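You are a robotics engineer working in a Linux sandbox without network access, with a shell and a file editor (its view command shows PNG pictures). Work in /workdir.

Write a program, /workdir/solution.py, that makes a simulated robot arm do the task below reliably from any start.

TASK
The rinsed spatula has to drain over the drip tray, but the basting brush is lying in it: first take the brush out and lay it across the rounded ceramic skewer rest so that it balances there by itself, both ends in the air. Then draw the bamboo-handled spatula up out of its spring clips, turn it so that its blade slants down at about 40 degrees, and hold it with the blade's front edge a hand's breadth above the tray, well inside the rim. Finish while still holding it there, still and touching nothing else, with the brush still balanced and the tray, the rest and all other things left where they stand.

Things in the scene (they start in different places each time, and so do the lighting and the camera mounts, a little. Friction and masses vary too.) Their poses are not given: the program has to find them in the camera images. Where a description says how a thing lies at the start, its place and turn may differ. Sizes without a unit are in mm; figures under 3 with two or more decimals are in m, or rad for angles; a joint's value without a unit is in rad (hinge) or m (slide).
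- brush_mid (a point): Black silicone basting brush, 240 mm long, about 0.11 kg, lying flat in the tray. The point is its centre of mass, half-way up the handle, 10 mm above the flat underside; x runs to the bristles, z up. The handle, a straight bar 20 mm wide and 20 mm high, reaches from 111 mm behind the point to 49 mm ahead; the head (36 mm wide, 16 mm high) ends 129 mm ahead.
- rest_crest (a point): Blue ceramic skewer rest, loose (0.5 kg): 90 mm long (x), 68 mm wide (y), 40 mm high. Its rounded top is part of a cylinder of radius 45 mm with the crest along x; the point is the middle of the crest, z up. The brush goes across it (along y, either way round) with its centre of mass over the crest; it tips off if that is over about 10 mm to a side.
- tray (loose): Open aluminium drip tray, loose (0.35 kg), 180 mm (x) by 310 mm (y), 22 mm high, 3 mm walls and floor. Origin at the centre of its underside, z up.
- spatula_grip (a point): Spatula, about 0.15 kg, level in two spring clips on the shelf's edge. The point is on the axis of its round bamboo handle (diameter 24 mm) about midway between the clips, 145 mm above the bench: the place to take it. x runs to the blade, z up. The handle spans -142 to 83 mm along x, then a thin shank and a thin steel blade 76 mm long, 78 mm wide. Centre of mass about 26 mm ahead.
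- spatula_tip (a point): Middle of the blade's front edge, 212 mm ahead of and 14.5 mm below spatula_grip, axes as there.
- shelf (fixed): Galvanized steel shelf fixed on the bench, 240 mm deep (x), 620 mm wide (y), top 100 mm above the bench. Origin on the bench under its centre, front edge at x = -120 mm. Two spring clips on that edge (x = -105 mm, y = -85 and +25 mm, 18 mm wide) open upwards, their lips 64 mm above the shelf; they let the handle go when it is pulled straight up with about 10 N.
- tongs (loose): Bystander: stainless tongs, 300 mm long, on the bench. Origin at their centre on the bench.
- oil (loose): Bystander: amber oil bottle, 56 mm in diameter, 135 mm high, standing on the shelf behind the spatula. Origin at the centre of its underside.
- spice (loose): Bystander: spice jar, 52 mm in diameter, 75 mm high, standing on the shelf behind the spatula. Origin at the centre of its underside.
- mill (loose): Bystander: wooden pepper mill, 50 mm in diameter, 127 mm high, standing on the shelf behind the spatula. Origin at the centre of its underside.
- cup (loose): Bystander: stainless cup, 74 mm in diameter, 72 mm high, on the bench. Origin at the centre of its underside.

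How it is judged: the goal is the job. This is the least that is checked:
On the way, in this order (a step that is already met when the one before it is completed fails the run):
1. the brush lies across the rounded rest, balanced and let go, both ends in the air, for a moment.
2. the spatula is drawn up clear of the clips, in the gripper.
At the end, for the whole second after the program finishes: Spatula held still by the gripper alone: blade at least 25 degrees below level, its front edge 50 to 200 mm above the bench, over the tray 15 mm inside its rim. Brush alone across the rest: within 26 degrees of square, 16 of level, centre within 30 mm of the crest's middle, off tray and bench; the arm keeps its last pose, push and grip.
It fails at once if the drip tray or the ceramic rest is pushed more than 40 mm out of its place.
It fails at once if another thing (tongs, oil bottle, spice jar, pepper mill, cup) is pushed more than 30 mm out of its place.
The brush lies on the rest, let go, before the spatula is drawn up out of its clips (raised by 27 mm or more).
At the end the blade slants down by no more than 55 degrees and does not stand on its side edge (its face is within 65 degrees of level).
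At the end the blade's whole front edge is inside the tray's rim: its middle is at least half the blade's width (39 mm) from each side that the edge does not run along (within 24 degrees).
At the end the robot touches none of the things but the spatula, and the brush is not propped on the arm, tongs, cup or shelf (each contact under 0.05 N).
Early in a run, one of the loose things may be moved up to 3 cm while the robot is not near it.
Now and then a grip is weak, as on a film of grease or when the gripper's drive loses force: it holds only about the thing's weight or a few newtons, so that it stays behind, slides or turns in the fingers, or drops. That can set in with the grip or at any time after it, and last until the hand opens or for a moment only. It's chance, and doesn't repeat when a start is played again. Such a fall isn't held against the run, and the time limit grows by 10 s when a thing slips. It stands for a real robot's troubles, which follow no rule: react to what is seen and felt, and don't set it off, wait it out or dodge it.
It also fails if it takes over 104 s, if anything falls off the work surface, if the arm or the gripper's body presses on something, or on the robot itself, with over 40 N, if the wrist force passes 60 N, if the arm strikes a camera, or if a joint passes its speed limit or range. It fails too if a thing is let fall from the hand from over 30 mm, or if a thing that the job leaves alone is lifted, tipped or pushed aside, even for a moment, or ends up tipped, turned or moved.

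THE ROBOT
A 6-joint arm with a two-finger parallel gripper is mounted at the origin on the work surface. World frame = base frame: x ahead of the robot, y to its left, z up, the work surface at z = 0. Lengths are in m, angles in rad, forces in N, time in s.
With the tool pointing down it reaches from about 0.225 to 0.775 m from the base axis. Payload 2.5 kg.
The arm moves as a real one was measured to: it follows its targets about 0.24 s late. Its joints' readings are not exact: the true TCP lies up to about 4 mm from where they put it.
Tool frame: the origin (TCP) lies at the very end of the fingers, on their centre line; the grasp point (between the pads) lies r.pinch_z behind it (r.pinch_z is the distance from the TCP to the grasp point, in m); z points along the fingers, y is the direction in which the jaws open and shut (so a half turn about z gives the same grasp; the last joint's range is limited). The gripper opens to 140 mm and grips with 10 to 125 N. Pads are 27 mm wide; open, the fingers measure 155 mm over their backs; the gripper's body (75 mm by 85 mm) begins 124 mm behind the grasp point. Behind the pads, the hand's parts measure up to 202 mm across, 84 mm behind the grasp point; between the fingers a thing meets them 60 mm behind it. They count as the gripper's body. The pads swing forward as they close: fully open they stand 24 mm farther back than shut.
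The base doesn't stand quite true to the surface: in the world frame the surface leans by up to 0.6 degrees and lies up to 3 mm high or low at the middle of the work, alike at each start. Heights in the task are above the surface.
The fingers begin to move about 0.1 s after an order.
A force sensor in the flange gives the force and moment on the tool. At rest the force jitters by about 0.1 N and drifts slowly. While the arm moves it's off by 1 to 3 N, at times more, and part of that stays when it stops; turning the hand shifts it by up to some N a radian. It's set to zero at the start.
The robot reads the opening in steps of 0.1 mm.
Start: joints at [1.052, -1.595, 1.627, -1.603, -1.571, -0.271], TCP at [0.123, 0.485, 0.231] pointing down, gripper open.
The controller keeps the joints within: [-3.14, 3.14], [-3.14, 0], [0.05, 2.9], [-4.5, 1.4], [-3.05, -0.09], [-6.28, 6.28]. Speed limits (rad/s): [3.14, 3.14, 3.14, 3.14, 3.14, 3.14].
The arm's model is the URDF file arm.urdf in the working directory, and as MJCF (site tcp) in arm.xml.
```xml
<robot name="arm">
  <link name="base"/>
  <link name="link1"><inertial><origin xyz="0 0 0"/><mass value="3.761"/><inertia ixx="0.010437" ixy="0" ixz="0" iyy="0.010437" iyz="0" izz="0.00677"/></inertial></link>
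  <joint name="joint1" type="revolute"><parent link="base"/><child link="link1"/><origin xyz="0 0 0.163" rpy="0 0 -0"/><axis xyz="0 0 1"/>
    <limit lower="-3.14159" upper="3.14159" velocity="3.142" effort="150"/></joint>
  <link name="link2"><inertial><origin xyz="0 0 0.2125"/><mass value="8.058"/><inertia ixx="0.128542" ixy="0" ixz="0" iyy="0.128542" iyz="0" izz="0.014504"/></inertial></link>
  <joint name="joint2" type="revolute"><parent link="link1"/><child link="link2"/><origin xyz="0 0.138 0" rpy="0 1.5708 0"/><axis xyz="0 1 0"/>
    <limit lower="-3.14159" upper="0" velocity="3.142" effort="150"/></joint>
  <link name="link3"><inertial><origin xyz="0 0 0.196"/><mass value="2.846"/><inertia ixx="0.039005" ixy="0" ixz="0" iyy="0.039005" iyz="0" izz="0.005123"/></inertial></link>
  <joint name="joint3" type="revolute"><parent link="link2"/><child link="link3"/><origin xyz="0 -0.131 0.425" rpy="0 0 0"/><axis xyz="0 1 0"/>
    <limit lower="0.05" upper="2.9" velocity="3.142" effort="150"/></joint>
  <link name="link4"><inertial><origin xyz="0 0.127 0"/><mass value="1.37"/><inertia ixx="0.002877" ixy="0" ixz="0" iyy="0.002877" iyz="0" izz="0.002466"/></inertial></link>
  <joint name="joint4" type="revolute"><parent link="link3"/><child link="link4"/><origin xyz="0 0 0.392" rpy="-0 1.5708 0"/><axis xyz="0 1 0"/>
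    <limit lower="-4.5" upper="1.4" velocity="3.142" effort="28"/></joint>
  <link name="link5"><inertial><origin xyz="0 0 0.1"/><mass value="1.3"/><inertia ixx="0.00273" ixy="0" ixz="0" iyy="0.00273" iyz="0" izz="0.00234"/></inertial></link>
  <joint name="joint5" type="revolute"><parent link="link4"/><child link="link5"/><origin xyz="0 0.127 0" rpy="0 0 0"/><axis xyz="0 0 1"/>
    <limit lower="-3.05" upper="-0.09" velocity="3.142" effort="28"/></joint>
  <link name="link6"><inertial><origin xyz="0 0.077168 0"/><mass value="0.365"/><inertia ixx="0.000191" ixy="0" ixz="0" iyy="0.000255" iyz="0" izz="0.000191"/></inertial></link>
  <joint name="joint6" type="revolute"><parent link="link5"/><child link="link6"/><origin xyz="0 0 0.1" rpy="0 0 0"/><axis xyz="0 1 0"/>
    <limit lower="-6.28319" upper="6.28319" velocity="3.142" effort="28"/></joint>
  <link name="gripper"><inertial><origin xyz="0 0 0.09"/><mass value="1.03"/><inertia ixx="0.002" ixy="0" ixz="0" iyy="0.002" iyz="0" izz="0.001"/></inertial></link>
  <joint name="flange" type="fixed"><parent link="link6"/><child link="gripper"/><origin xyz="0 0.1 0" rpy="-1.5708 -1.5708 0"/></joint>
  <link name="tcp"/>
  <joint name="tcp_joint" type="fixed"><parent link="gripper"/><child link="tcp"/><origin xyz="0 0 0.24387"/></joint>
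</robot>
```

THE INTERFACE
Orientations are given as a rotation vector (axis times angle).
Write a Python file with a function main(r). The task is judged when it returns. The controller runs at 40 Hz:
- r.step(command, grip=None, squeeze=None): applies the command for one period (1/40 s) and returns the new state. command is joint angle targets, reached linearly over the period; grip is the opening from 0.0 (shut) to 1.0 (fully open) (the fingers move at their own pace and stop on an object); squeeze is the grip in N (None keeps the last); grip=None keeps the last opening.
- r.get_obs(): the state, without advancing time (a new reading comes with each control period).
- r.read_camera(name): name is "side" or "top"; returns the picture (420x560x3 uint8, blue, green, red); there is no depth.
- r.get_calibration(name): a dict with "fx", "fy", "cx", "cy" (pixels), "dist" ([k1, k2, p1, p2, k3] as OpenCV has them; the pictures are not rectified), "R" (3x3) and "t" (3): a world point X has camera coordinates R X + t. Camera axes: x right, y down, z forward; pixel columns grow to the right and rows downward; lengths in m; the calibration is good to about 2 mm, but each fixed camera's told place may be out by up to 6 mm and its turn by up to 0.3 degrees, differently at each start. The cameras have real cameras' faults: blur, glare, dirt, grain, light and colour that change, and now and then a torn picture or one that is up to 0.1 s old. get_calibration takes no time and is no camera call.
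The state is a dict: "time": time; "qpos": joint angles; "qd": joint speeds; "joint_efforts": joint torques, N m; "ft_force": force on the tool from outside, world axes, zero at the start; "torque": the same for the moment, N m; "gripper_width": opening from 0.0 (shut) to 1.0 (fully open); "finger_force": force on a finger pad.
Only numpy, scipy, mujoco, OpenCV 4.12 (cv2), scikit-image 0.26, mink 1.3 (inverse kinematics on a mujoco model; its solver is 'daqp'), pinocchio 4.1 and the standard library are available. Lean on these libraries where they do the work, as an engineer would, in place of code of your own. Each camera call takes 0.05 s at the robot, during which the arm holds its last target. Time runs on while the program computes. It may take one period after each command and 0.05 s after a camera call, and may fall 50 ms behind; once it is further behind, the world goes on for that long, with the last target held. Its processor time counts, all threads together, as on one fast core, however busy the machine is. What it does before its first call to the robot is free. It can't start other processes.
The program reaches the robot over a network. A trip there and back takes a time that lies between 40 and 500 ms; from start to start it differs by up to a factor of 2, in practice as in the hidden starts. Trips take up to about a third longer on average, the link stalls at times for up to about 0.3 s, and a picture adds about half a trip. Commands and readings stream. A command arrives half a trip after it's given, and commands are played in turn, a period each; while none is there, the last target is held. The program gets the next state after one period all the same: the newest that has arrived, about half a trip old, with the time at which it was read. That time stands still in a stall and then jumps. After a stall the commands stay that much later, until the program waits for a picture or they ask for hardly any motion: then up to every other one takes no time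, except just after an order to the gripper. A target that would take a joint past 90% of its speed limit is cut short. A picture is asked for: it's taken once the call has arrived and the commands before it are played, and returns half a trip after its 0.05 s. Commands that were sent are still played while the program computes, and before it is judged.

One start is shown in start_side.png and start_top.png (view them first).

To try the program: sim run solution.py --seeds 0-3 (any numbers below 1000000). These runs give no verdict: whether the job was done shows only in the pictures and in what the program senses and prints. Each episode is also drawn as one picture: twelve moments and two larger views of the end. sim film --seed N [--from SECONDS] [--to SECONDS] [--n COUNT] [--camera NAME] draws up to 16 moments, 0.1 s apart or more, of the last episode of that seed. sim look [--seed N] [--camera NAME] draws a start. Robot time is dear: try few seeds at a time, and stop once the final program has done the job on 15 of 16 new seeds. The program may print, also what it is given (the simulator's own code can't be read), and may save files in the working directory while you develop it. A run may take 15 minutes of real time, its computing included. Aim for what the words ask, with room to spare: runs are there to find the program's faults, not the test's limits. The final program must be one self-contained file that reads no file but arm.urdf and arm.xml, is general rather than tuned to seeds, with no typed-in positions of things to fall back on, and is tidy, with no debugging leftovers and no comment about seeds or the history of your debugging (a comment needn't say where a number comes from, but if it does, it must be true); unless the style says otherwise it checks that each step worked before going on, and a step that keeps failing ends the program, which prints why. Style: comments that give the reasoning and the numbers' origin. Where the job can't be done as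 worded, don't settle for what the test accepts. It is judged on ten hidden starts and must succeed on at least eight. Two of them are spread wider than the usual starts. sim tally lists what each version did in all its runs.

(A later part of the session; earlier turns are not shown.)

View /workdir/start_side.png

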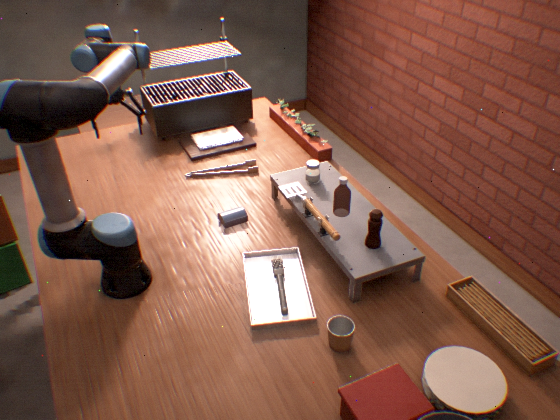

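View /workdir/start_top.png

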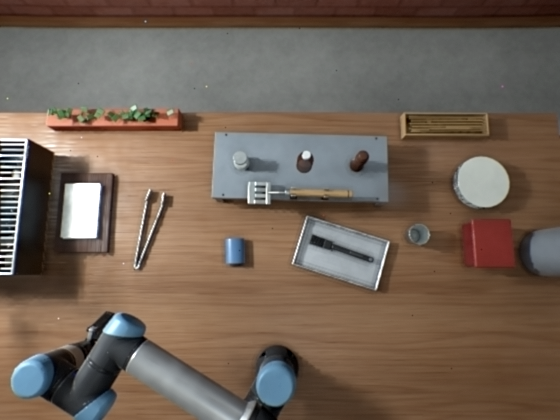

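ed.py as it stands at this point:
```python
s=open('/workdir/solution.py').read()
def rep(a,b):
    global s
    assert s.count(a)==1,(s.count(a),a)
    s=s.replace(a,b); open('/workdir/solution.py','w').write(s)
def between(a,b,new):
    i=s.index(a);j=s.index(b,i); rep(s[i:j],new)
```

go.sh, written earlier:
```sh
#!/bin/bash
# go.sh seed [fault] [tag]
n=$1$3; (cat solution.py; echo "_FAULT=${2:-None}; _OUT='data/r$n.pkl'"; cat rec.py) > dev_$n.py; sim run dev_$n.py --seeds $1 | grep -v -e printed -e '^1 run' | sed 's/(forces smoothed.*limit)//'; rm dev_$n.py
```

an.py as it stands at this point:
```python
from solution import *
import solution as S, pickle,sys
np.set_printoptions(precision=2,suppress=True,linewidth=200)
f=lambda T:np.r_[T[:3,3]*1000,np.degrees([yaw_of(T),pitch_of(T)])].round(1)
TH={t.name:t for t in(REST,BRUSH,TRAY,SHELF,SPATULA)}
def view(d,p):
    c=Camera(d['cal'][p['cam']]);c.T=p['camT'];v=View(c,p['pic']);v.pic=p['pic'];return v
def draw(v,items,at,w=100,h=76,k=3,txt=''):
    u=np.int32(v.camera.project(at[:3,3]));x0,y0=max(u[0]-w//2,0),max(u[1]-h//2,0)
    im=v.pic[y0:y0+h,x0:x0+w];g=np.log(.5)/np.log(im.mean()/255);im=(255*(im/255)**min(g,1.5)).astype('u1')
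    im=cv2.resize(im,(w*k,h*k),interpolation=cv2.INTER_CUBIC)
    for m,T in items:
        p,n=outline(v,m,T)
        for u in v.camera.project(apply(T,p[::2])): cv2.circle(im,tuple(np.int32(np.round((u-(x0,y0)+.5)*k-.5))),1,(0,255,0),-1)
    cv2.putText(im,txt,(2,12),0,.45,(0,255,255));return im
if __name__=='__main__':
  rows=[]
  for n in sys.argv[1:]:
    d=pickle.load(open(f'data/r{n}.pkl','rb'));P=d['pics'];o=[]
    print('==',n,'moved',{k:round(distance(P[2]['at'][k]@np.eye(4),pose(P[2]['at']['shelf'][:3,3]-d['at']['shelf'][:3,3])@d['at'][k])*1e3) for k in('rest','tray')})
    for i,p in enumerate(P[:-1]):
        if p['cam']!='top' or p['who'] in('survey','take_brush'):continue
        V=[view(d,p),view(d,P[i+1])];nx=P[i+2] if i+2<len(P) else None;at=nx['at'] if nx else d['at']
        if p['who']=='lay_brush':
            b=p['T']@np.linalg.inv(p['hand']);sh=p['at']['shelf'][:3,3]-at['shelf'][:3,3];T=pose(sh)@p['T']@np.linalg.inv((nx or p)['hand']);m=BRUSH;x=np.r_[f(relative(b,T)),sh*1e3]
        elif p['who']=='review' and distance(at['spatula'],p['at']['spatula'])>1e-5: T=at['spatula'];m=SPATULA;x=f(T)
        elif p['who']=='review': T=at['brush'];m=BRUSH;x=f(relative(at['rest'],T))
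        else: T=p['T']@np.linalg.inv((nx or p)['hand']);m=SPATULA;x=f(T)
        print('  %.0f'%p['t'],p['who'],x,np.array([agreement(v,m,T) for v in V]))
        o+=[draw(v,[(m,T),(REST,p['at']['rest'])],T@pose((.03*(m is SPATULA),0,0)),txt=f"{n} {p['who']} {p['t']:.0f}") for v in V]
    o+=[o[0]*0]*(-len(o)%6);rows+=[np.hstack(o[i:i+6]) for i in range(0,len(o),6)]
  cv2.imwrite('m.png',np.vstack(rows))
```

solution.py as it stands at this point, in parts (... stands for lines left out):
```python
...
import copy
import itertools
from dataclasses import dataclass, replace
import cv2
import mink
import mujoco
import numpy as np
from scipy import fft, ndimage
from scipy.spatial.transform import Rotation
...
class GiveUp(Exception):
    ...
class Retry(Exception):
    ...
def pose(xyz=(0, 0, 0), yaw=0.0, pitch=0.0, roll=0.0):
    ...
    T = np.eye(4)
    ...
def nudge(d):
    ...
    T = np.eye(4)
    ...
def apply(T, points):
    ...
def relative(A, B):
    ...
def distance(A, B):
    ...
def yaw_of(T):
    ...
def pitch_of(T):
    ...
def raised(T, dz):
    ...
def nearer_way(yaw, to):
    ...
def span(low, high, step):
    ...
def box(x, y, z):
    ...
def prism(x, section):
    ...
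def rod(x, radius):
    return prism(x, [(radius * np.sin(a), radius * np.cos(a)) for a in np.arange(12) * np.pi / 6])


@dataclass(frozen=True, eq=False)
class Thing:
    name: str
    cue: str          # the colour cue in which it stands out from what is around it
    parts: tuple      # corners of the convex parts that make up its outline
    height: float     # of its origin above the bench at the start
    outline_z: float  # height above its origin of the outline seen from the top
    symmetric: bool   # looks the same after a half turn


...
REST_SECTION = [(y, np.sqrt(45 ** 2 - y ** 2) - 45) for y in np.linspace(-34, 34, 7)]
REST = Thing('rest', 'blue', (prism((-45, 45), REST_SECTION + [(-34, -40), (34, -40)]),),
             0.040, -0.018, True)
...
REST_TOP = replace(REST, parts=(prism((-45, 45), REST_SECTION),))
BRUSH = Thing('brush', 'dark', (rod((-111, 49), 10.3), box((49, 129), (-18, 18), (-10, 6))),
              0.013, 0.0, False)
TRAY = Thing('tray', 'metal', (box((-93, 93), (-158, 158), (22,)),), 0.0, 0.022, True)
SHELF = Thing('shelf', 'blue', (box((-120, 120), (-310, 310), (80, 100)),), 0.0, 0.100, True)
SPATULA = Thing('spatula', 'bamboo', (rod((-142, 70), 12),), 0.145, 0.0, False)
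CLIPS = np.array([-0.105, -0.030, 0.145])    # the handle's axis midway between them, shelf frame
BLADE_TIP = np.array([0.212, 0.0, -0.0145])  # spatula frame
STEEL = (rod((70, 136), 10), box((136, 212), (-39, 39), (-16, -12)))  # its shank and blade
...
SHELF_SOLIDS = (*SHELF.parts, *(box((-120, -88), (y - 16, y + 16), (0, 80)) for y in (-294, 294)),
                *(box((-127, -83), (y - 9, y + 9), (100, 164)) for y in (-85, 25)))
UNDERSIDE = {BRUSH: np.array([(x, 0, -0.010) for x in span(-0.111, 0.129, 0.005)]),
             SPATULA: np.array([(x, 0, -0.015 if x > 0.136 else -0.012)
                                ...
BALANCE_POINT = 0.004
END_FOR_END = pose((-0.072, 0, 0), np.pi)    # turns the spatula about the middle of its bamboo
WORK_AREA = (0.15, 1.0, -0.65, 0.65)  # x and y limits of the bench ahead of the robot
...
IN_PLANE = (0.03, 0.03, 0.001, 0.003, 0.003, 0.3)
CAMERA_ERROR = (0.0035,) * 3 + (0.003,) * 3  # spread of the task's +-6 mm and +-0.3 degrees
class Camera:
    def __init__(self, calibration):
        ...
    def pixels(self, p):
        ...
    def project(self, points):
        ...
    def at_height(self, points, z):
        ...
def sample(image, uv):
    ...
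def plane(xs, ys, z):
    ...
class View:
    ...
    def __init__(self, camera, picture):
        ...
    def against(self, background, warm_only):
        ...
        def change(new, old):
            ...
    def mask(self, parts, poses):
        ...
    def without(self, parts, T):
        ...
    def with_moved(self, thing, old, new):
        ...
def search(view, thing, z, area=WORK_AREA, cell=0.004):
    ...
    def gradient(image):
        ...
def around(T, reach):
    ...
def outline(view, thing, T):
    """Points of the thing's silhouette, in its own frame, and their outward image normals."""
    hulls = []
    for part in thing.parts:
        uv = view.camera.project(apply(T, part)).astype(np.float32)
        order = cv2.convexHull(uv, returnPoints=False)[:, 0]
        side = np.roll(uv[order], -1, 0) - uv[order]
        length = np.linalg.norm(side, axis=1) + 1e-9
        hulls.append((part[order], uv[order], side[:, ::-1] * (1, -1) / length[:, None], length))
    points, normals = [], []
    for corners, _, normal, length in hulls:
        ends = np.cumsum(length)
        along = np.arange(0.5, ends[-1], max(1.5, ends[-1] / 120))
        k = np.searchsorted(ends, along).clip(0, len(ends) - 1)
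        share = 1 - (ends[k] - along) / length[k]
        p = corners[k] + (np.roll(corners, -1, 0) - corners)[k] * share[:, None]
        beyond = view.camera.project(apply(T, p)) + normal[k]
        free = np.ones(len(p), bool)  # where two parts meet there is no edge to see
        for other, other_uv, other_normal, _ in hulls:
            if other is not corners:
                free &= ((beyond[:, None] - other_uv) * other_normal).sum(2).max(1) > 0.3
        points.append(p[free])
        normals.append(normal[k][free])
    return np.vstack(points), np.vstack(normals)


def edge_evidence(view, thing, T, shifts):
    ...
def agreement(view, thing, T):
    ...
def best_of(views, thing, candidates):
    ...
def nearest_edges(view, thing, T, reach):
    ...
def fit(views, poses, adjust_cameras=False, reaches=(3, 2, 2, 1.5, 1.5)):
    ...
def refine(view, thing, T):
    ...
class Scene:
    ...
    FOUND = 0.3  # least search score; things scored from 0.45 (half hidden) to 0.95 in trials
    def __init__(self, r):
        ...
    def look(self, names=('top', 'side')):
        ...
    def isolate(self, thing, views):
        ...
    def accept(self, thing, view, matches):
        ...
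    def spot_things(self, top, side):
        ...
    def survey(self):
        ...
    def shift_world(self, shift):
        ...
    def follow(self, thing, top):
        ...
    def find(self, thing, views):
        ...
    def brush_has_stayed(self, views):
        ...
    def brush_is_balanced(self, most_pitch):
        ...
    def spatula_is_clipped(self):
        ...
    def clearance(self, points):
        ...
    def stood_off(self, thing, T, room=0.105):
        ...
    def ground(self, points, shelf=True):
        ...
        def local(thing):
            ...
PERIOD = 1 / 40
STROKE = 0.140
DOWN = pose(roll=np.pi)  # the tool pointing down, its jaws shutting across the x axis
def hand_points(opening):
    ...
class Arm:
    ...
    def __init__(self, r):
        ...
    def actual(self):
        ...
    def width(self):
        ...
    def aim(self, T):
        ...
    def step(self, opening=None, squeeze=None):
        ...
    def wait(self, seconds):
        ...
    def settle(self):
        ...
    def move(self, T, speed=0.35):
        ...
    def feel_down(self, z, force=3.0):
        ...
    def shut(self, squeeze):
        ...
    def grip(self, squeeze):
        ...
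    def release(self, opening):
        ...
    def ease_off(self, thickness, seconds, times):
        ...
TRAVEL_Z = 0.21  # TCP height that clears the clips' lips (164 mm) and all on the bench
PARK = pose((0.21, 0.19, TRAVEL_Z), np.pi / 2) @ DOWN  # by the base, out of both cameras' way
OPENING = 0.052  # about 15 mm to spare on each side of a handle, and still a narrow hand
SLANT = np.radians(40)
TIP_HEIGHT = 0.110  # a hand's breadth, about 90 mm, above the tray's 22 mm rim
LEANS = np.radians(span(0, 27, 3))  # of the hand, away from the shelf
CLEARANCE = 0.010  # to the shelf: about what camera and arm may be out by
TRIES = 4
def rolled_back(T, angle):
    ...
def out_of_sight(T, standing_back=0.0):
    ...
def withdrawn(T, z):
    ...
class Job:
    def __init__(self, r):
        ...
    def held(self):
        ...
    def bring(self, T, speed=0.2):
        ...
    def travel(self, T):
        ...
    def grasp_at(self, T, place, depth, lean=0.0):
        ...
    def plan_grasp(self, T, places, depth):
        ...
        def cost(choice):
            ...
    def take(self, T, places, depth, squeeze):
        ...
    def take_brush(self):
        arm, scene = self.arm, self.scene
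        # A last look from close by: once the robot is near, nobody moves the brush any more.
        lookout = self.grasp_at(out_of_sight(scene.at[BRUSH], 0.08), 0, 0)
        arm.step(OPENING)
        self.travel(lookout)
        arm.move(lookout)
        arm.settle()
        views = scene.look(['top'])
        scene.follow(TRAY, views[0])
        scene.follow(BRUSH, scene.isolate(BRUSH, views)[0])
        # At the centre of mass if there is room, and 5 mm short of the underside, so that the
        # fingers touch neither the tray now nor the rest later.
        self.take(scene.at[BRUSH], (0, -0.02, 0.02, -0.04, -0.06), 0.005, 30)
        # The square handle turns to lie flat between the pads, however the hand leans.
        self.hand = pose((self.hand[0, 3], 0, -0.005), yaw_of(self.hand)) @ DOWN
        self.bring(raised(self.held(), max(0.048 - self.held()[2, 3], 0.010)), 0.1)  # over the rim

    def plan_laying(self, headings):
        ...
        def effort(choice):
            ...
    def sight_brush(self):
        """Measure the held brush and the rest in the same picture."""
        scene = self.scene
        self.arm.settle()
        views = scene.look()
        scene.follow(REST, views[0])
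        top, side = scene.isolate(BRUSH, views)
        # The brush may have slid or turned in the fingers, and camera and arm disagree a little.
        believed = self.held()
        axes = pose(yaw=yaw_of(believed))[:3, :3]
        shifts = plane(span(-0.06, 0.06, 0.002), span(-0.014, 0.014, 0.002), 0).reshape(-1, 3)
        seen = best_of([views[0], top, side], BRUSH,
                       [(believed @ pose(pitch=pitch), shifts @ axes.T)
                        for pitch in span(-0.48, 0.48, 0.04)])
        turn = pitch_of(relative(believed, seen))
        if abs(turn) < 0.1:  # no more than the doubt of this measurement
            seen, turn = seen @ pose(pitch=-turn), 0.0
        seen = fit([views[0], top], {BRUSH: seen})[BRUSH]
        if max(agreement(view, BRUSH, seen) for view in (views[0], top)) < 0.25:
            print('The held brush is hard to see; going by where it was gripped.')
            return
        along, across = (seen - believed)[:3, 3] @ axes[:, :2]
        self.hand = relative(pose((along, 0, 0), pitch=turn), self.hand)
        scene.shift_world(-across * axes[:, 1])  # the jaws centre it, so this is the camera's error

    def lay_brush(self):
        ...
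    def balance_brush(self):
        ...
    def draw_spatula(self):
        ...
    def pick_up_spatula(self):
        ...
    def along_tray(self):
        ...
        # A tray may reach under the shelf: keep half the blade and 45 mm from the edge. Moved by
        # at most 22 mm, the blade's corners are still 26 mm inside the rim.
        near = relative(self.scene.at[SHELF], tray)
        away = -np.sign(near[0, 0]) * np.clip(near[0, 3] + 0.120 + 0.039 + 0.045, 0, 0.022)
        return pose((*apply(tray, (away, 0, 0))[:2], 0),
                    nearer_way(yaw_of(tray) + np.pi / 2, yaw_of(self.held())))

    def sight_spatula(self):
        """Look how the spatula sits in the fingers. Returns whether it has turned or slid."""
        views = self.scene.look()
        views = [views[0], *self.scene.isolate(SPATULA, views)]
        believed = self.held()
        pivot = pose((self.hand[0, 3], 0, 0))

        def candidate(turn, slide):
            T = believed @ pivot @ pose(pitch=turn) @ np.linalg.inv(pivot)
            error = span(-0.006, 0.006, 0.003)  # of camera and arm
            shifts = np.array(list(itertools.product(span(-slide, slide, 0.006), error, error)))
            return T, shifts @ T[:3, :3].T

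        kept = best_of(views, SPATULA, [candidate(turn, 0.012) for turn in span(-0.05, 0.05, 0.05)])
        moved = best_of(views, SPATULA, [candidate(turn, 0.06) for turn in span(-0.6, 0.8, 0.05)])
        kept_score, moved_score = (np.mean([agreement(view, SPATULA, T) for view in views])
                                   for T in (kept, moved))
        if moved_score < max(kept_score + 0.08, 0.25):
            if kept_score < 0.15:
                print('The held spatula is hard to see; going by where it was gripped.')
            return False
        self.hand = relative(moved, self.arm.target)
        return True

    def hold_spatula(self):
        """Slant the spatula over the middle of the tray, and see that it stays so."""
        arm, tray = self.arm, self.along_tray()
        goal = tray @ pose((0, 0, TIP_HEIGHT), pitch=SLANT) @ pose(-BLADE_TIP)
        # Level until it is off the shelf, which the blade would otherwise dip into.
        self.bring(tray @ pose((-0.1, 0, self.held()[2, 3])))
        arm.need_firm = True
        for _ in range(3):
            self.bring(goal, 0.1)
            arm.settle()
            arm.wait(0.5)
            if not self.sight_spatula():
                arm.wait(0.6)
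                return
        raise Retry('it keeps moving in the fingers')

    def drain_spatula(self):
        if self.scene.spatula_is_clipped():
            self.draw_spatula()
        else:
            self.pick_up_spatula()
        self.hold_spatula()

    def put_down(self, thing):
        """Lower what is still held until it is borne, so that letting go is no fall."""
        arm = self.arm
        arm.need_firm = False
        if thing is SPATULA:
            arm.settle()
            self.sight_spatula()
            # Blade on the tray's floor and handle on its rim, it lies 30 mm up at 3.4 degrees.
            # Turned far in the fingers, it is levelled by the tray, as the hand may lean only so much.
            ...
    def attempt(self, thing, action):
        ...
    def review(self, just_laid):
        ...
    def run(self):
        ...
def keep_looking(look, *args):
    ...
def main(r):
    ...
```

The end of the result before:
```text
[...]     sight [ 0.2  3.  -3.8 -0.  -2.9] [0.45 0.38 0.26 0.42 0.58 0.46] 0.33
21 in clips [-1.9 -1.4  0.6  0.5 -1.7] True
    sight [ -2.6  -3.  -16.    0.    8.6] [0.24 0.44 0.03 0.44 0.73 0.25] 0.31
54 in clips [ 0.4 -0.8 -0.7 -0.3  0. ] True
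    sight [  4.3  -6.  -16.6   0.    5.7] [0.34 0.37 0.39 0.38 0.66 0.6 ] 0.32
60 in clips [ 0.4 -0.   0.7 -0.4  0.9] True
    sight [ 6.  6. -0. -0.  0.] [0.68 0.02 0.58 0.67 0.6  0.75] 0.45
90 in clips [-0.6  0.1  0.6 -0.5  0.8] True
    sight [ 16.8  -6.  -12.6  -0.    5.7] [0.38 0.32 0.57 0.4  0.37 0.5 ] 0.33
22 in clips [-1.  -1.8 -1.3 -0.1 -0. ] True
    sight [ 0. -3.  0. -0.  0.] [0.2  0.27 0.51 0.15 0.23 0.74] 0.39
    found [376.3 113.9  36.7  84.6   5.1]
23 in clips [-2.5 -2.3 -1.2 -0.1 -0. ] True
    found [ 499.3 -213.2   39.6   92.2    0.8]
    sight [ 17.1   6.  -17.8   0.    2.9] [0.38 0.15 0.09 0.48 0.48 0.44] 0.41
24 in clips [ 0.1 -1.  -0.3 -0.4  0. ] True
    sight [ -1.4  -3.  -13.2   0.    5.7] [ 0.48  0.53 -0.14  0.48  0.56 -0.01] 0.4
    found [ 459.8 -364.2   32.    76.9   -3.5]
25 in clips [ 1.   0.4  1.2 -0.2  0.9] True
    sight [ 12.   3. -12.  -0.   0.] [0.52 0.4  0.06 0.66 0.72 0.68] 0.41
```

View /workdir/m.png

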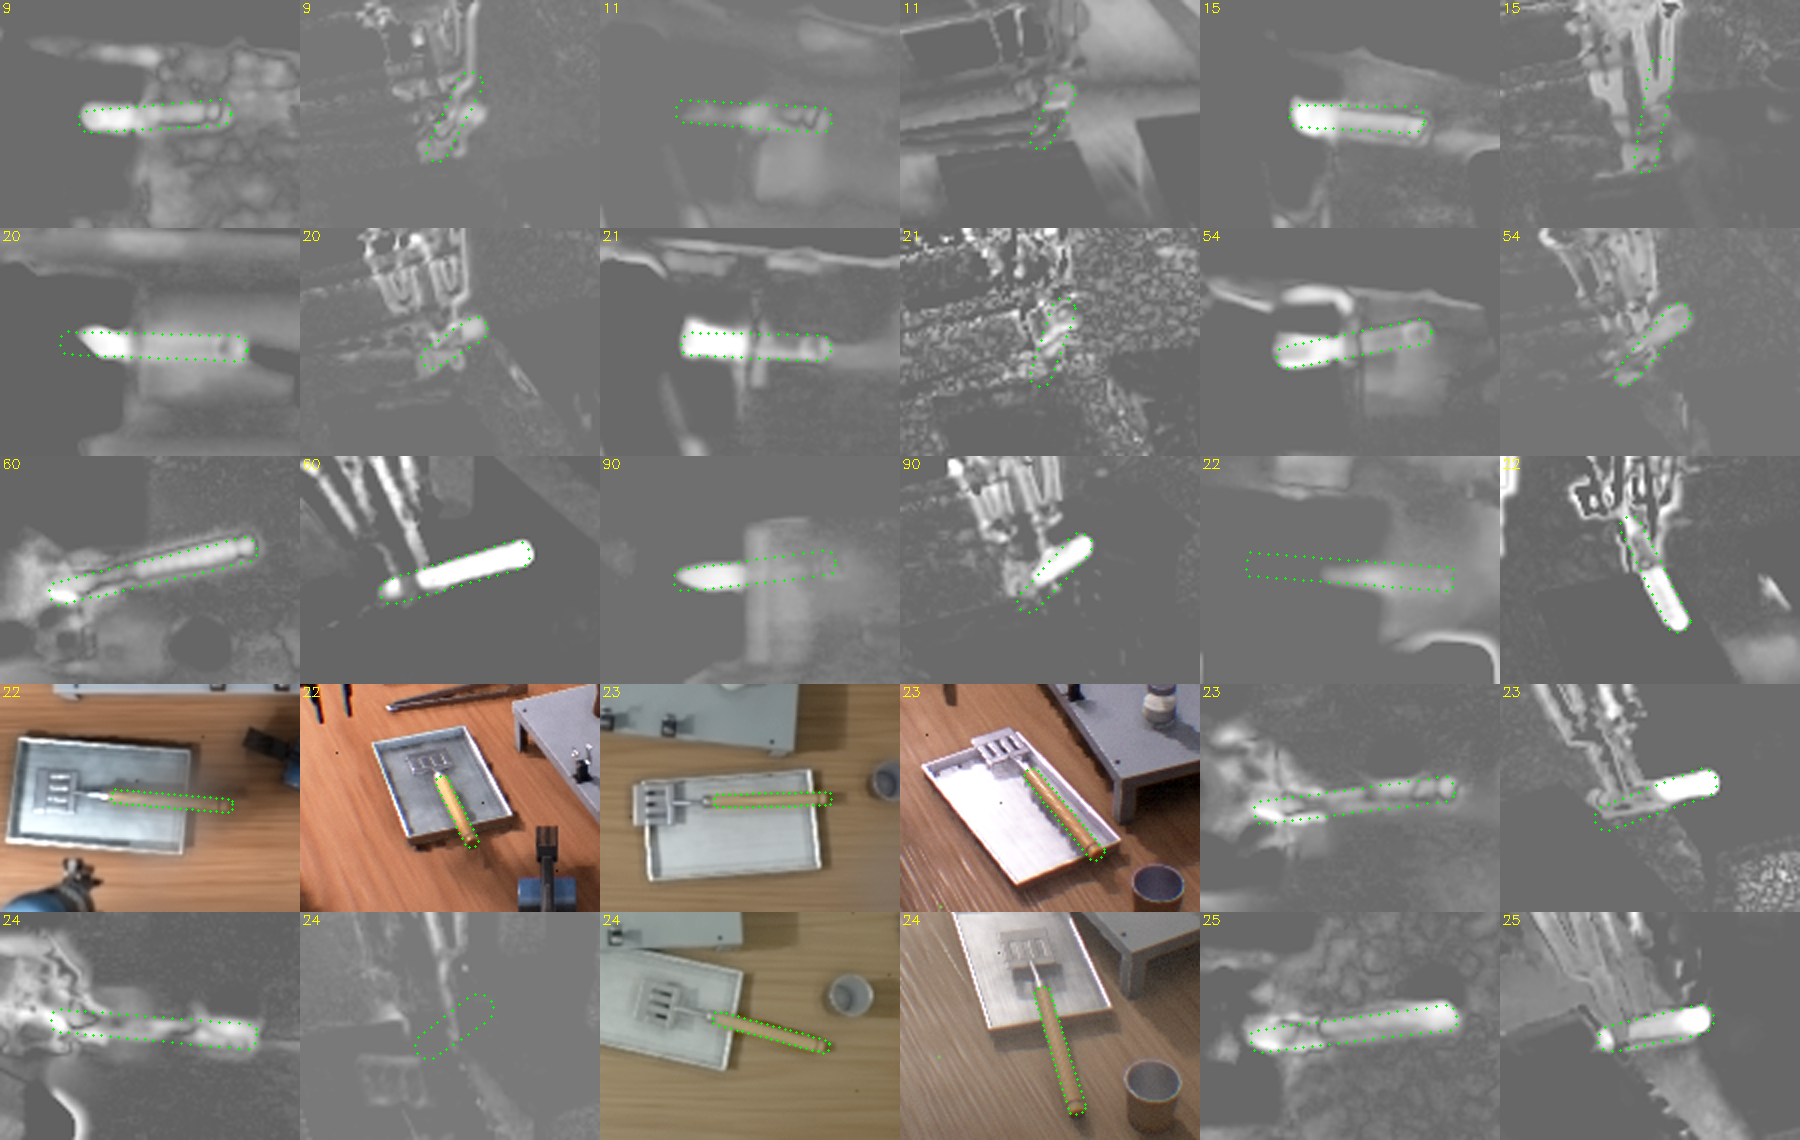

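```bash
cd /workdir; python3 - <<'E'
from ed import *
rep("    symmetric: bool   # looks the same after a half turn\n","    symmetric: bool   # looks the same after a half turn\n    shown_to: float = np.inf  # its outline is taken to be hidden beyond this x\n")
rep("\nCLIPS = ","SPATULA_TAIL = replace(SPATULA, shown_to=-0.01)  # what sticks out behind the hand\n\nCLIPS = ")
rep("""        free = np.ones(len(p), bool)  # where two parts meet there is no edge to see
        for other, other_uv, other_normal, _ in hulls:
""","""        free = p[:, 0] < thing.shown_to
        for other, other_uv, other_normal, _ in hulls:  # where two parts meet there is no edge
""")
between("    def sight_spatula","    def drain_spatula",'''    def sight_spatula(self):
        """The held spatula's pose if it seems to have turned or slid in the fingers, else None."""
        self.arm.settle()
        views = self.scene.look()
        views = [views[0], *self.scene.isolate(SPATULA, views)]
        believed = self.held()
        pivot = pose((self.hand[0, 3], 0, 0))

        def best(turns, slides):
            doubt = span(-0.006, 0.006, 0.003)  # of camera and arm
            shifts = np.array(list(itertools.product(slides, doubt, doubt)))
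            turned = [believed @ pivot @ pose(pitch=turn) @ np.linalg.inv(pivot) for turn in turns]
            T = best_of(views, SPATULA_TAIL, [(T, shifts @ T[:3, :3].T) for T in turned])
            return T, np.mean([agreement(view, SPATULA_TAIL, T) for view in views])

        # 4 degrees and 6 mm are of no concern. By about 50 degrees the handle meets the palm.
        _, kept_score = best(span(-0.07, 0.07, 0.035), span(-0.006, 0.006, 0.003))
        moved, moved_score = best(span(-0.6, 0.9, 0.05), span(-0.03, 0.07, 0.005))
        if max(kept_score, moved_score) < 0.25:
            print('The held spatula is hard to see; going by where it was gripped.')
            return None
        return moved if moved_score > kept_score + 0.06 else None

    def inspect_spatula(self):
        """Show the spatula to both cameras, level, and note how it sits. Returns if it had moved."""
        self.bring(out_of_sight(self.along_tray() @ pose((-0.1, 0, 0.23))), 0.15)
        moved = self.sight_spatula()
        if moved is not None:
            self.hand = relative(moved, self.arm.target)
        return moved is not None

    def hold_spatula(self):
        """Slant the spatula over the middle of the tray, and see that it stays so."""
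        arm, tray = self.arm, self.along_tray()
        goal = tray @ pose((0, 0, TIP_HEIGHT), pitch=SLANT) @ pose(-BLADE_TIP)
        # Level until it is off the shelf, which the blade would otherwise dip into.
        self.bring(tray @ pose((-0.1, 0, self.held()[2, 3])))
        arm.need_firm = True
        in_doubt = True
        for _ in range(3):
            self.bring(goal, 0.1)
            arm.wait(1.0)
            # Slanted, it is half hidden and nearly end-on to the side camera. That view can raise
            # a doubt, but is too poor to correct by.
            if not in_doubt or self.sight_spatula() is None:
                arm.wait(0.6)  # long enough for a weak grip to be noticed
                return
            in_doubt = self.inspect_spatula()
        raise Retry('it keeps moving in the fingers')

''')
rep("""            arm.settle()
            self.sight_spatula()
""","""            self.inspect_spatula()
""")
t=open('t10.py').read();i=t.index("            W=[V[0]")
t=t[:i]+'''            import types
            j=Job.__new__(Job);j.scene=sc;j.arm=types.SimpleNamespace(target=p['T'],settle=lambda:0);pv=pose((p['hand'][0,3],0,0));out=[]
            for tn,sl in((0,0),(10,0),(-10,0),(15,0),(-15,0),(30,0),(0,30)):
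                j.hand=pose((sl/1e3,0,0))@pv@pose(pitch=np.radians(tn))@np.linalg.inv(pv)@p['hand'];T=j.sight_spatula()
                out.append('-' if T is None else str(f(relative(p['T']@np.linalg.inv(p['hand']),T))[[0,4]].round()))
            print('    ',*['%12s'%x for x in out])
'''
open('t10.py','w').write(t)
E
python3 t10.py 9 11 15 20 21 54 60 90 22 23 24 25 | grep -v found
```

```text
9 in clips [ 1.5 -0.5  0.7  0.2  0.9] True
                -    [10. -4.]    [10. -4.]    [10. -4.]    [ 9. -5.]    [11. -4.]    [ 9. -6.]
11 in clips [-2.6 -0.4  1.7  0.3  1.7] True
                -            -    [ 5. -4.]    [10. -6.]    [ 4. -5.]    [ 6. -4.]    [ 4. -6.]
15 in clips [-1.3 -0.8  1.7 -0.1  1.7] True
                -    [15.  2.]            -    [15.  2.]            -    [11.  2.]    [15.  0.]
20 in clips [2.1 0.4 0.5 0.1 0. ] True
                -            -    [-0. -4.]    [ 0. -4.]    [ 4. -5.]    [ 1. -1.]    [-0. -6.]
21 in clips [-1.9 -1.4  0.6  0.5 -1.7] True
                -    [10. -1.]    [10. -2.]    [15. -6.]    [10.  1.]    [ 6. -1.]    [10.  0.]
54 in clips [ 0.4 -0.8 -0.7 -0.3  0. ] True
                -            -    [-0. -2.]    [ 5. -4.]    [ 5. -2.]    [ 1. -1.]    [ 5. -3.]
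60 in clips [ 0.4 -0.   0.7 -0.4  0.9] True
                -      [5. 2.]      [5. 1.]    [ 5. -1.]      [5. 1.]      [6. 2.]      [5. 0.]
90 in clips [-0.6  0.1  0.6 -0.5  0.8] True
                -    [55. -1.]    [35. -2.]    [55.  2.]    [55. -2.]    [56.  2.]    [40. -3.]
22 in clips [-1.  -1.8 -1.3 -0.1 -0. ] True
                -    [-0.  4.]            -      [0. 2.]    [-0.  4.]      [1. 4.]    [-0.  3.]
23 in clips [-2.5 -2.3 -1.2 -0.1 -0. ] True
                -    [15. -1.]    [15. -2.]    [15. -4.]    [15. -2.]    [16. -1.]    [15. -3.]
24 in clips [ 0.1 -1.  -0.3 -0.4  0. ] True
                -            -            -  [-22.  16.]            -  [-10.  13.]  [-18.  14.]
25 in clips [ 1.   0.4  1.2 -0.2  0.9] True
        [15. -3.]    [15. -4.]    [15. -4.]    [15. -4.]    [15. -5.]    [11. -4.]    [15. -3.]
```

```bash
cd /workdir; sed -i "s/elif p\['who'\]=='review' and distance/elif p['who']=='review' and P[i-1]['who']!='lay_brush' and distance/" an.py; ./go.sh 26 "(2,4.0,'open',23.9,999)" & ./go.sh 27 "(2,0.85,'open',34,10)" & wait; ./go.sh 28 "(2,5.0,'open',24.6,4)" & ./go.sh 29 "(2,1.9,'open',34,10)" & wait;  python3 an.py 26 27 28 29
```

View /workdir/m.png

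```text
seed 27: ran (73.77 s, 2.97 s of it while the program computed)
  peaks : {'wrist_N': 20.11, 'joint_speed': 0.55}
    [0 take_brush] [19 lay_brush] [33 review] [35 draw_spatula] 45 s, spatula: it slipped out of the fingers.
    [45 review] [47 draw_spatula] [62 sight_spatula] [65 sight_spatula] [70 sight_spatula] DONE
seed 27 drawn, picture: /workdir/pics/film_49_27.png
seed 26: ran (101.58 s, 3.91 s of it while the program computed)
  peaks : {'wrist_N': 17.36, 'joint_speed': 0.38}
    [0 take_brush] [14 lay_brush] [28 review] [32 draw_spatula] 46 s, spatula: the grip lost its force.
    [46 put_down] [48 sight_spatula] The held spatula is hard to see; going by where it was gripped.
    [54 review] [57 pick_up_spatula] 70 s, spatula: the fingers did not shut on the handle.
    [71 review] [74 pick_up_spatula] [92 sight_spatula] [94 sight_spatula] [98 sight_spatula] STOP dev time
seed 26 drawn, picture: /workdir/pics/film_50_26.png
seed 28: ran (47.94 s, 1.59 s of it while the program computed)
  peaks : {'wrist_N': 5.34, 'joint_speed': 0.54}
    [0 take_brush] [17 lay_brush] [29 review] [32 draw_spatula] [45 sight_spatula] DONE
seed 28 drawn, picture: /workdir/pics/film_51_28.png
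seed 29: ran (67.53 s, 2.22 s of it while the program computed)
  peaks : {'wrist_N': 18.04, 'joint_speed': 0.55}
    [0 take_brush] [17 lay_brush] [30 review] [32 draw_spatula] 42 s, spatula: it slipped out of the fingers.
    [42 review] [45 pick_up_spatula] [64 sight_spatula] DONE
seed 29 drawn, picture: /workdir/pics/film_52_29.png
== 26 moved {'rest': 0, 'tray': 75}
  18 lay_brush [ 0.2   7.3   4.2  -0.    0.   -8.44  0.4   0.  ] [ 0.69 -0.01]
  32 review [ 1.5 -3.1 10.8 89.8  5.2] [0.61 0.44]
  49 sight_spatula [467.2  87.4 230.   76.2  -0. ] [-0.02  0.05]
  57 review [530.3 129.4  34.1 -88.   -0. ] [0.22 0.26]
  74 review [482.1  92.5  34.3  99.5   4.3] [0.58 0.27]
  92 sight_spatula [428.3  59.8 257.4  92.5  40. ] [0.49 0.16]
  95 sight_spatula [430.7 127.8 226.6  91.1   2.5] [0.61 0.22]
  99 sight_spatula [428.3  59.8 257.4  92.5  40. ] [0.48 0.29]
== 27 moved {'rest': 0, 'tray': 0}
  23 lay_brush [-0.3  -1.8  -1.1  -0.    0.    2.1  -0.11  0.  ] [0.66 0.07]
  36 review [ 1.4  1.9  9.6 89.2  0. ] [0.4  0.05]
  48 review [ 588.  -106.1  148.3   86.6    3.5] [0.8  0.63]
  63 sight_spatula [ 432.4 -292.6  257.4   96.7   40. ] [0.45 0.07]
  67 sight_spatula [ 422.4 -220.6  226.8   86.3   17.3] [0.32 0.  ]
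  71 sight_spatula [ 432.4 -292.6  257.4   96.7   40. ] [0.12 0.06]
== 28 moved {'rest': 0, 'tray': 0}
  21 lay_brush [-5.4   1.9   1.1  -0.    0.   -2.06 -0.78  0.  ] [0.67 0.4 ]
  32 review [ 0.8  1.4 10.6 89.8  5.2] [0.63 0.62]
  45 sight_spatula [ 488.  -366.9  257.4  101.1   40. ] [0.51 0.42]
== 29 moved {'rest': 0, 'tray': 0}
  21 lay_brush [-1.1   1.2   0.7  -0.    0.   -1.33 -0.05  0.  ] [0.73 0.18]
  32 review [ 1.1 -3.1 10.3 90.4  0. ] [0.74 0.57]
  45 review [602.2 -14.6 152.7  85.4   6. ] [0.72 0.87]
  65 sight_spatula [ 369.3 -412.5  257.4   76.3   40. ] [ 0.52 -0.18]
```

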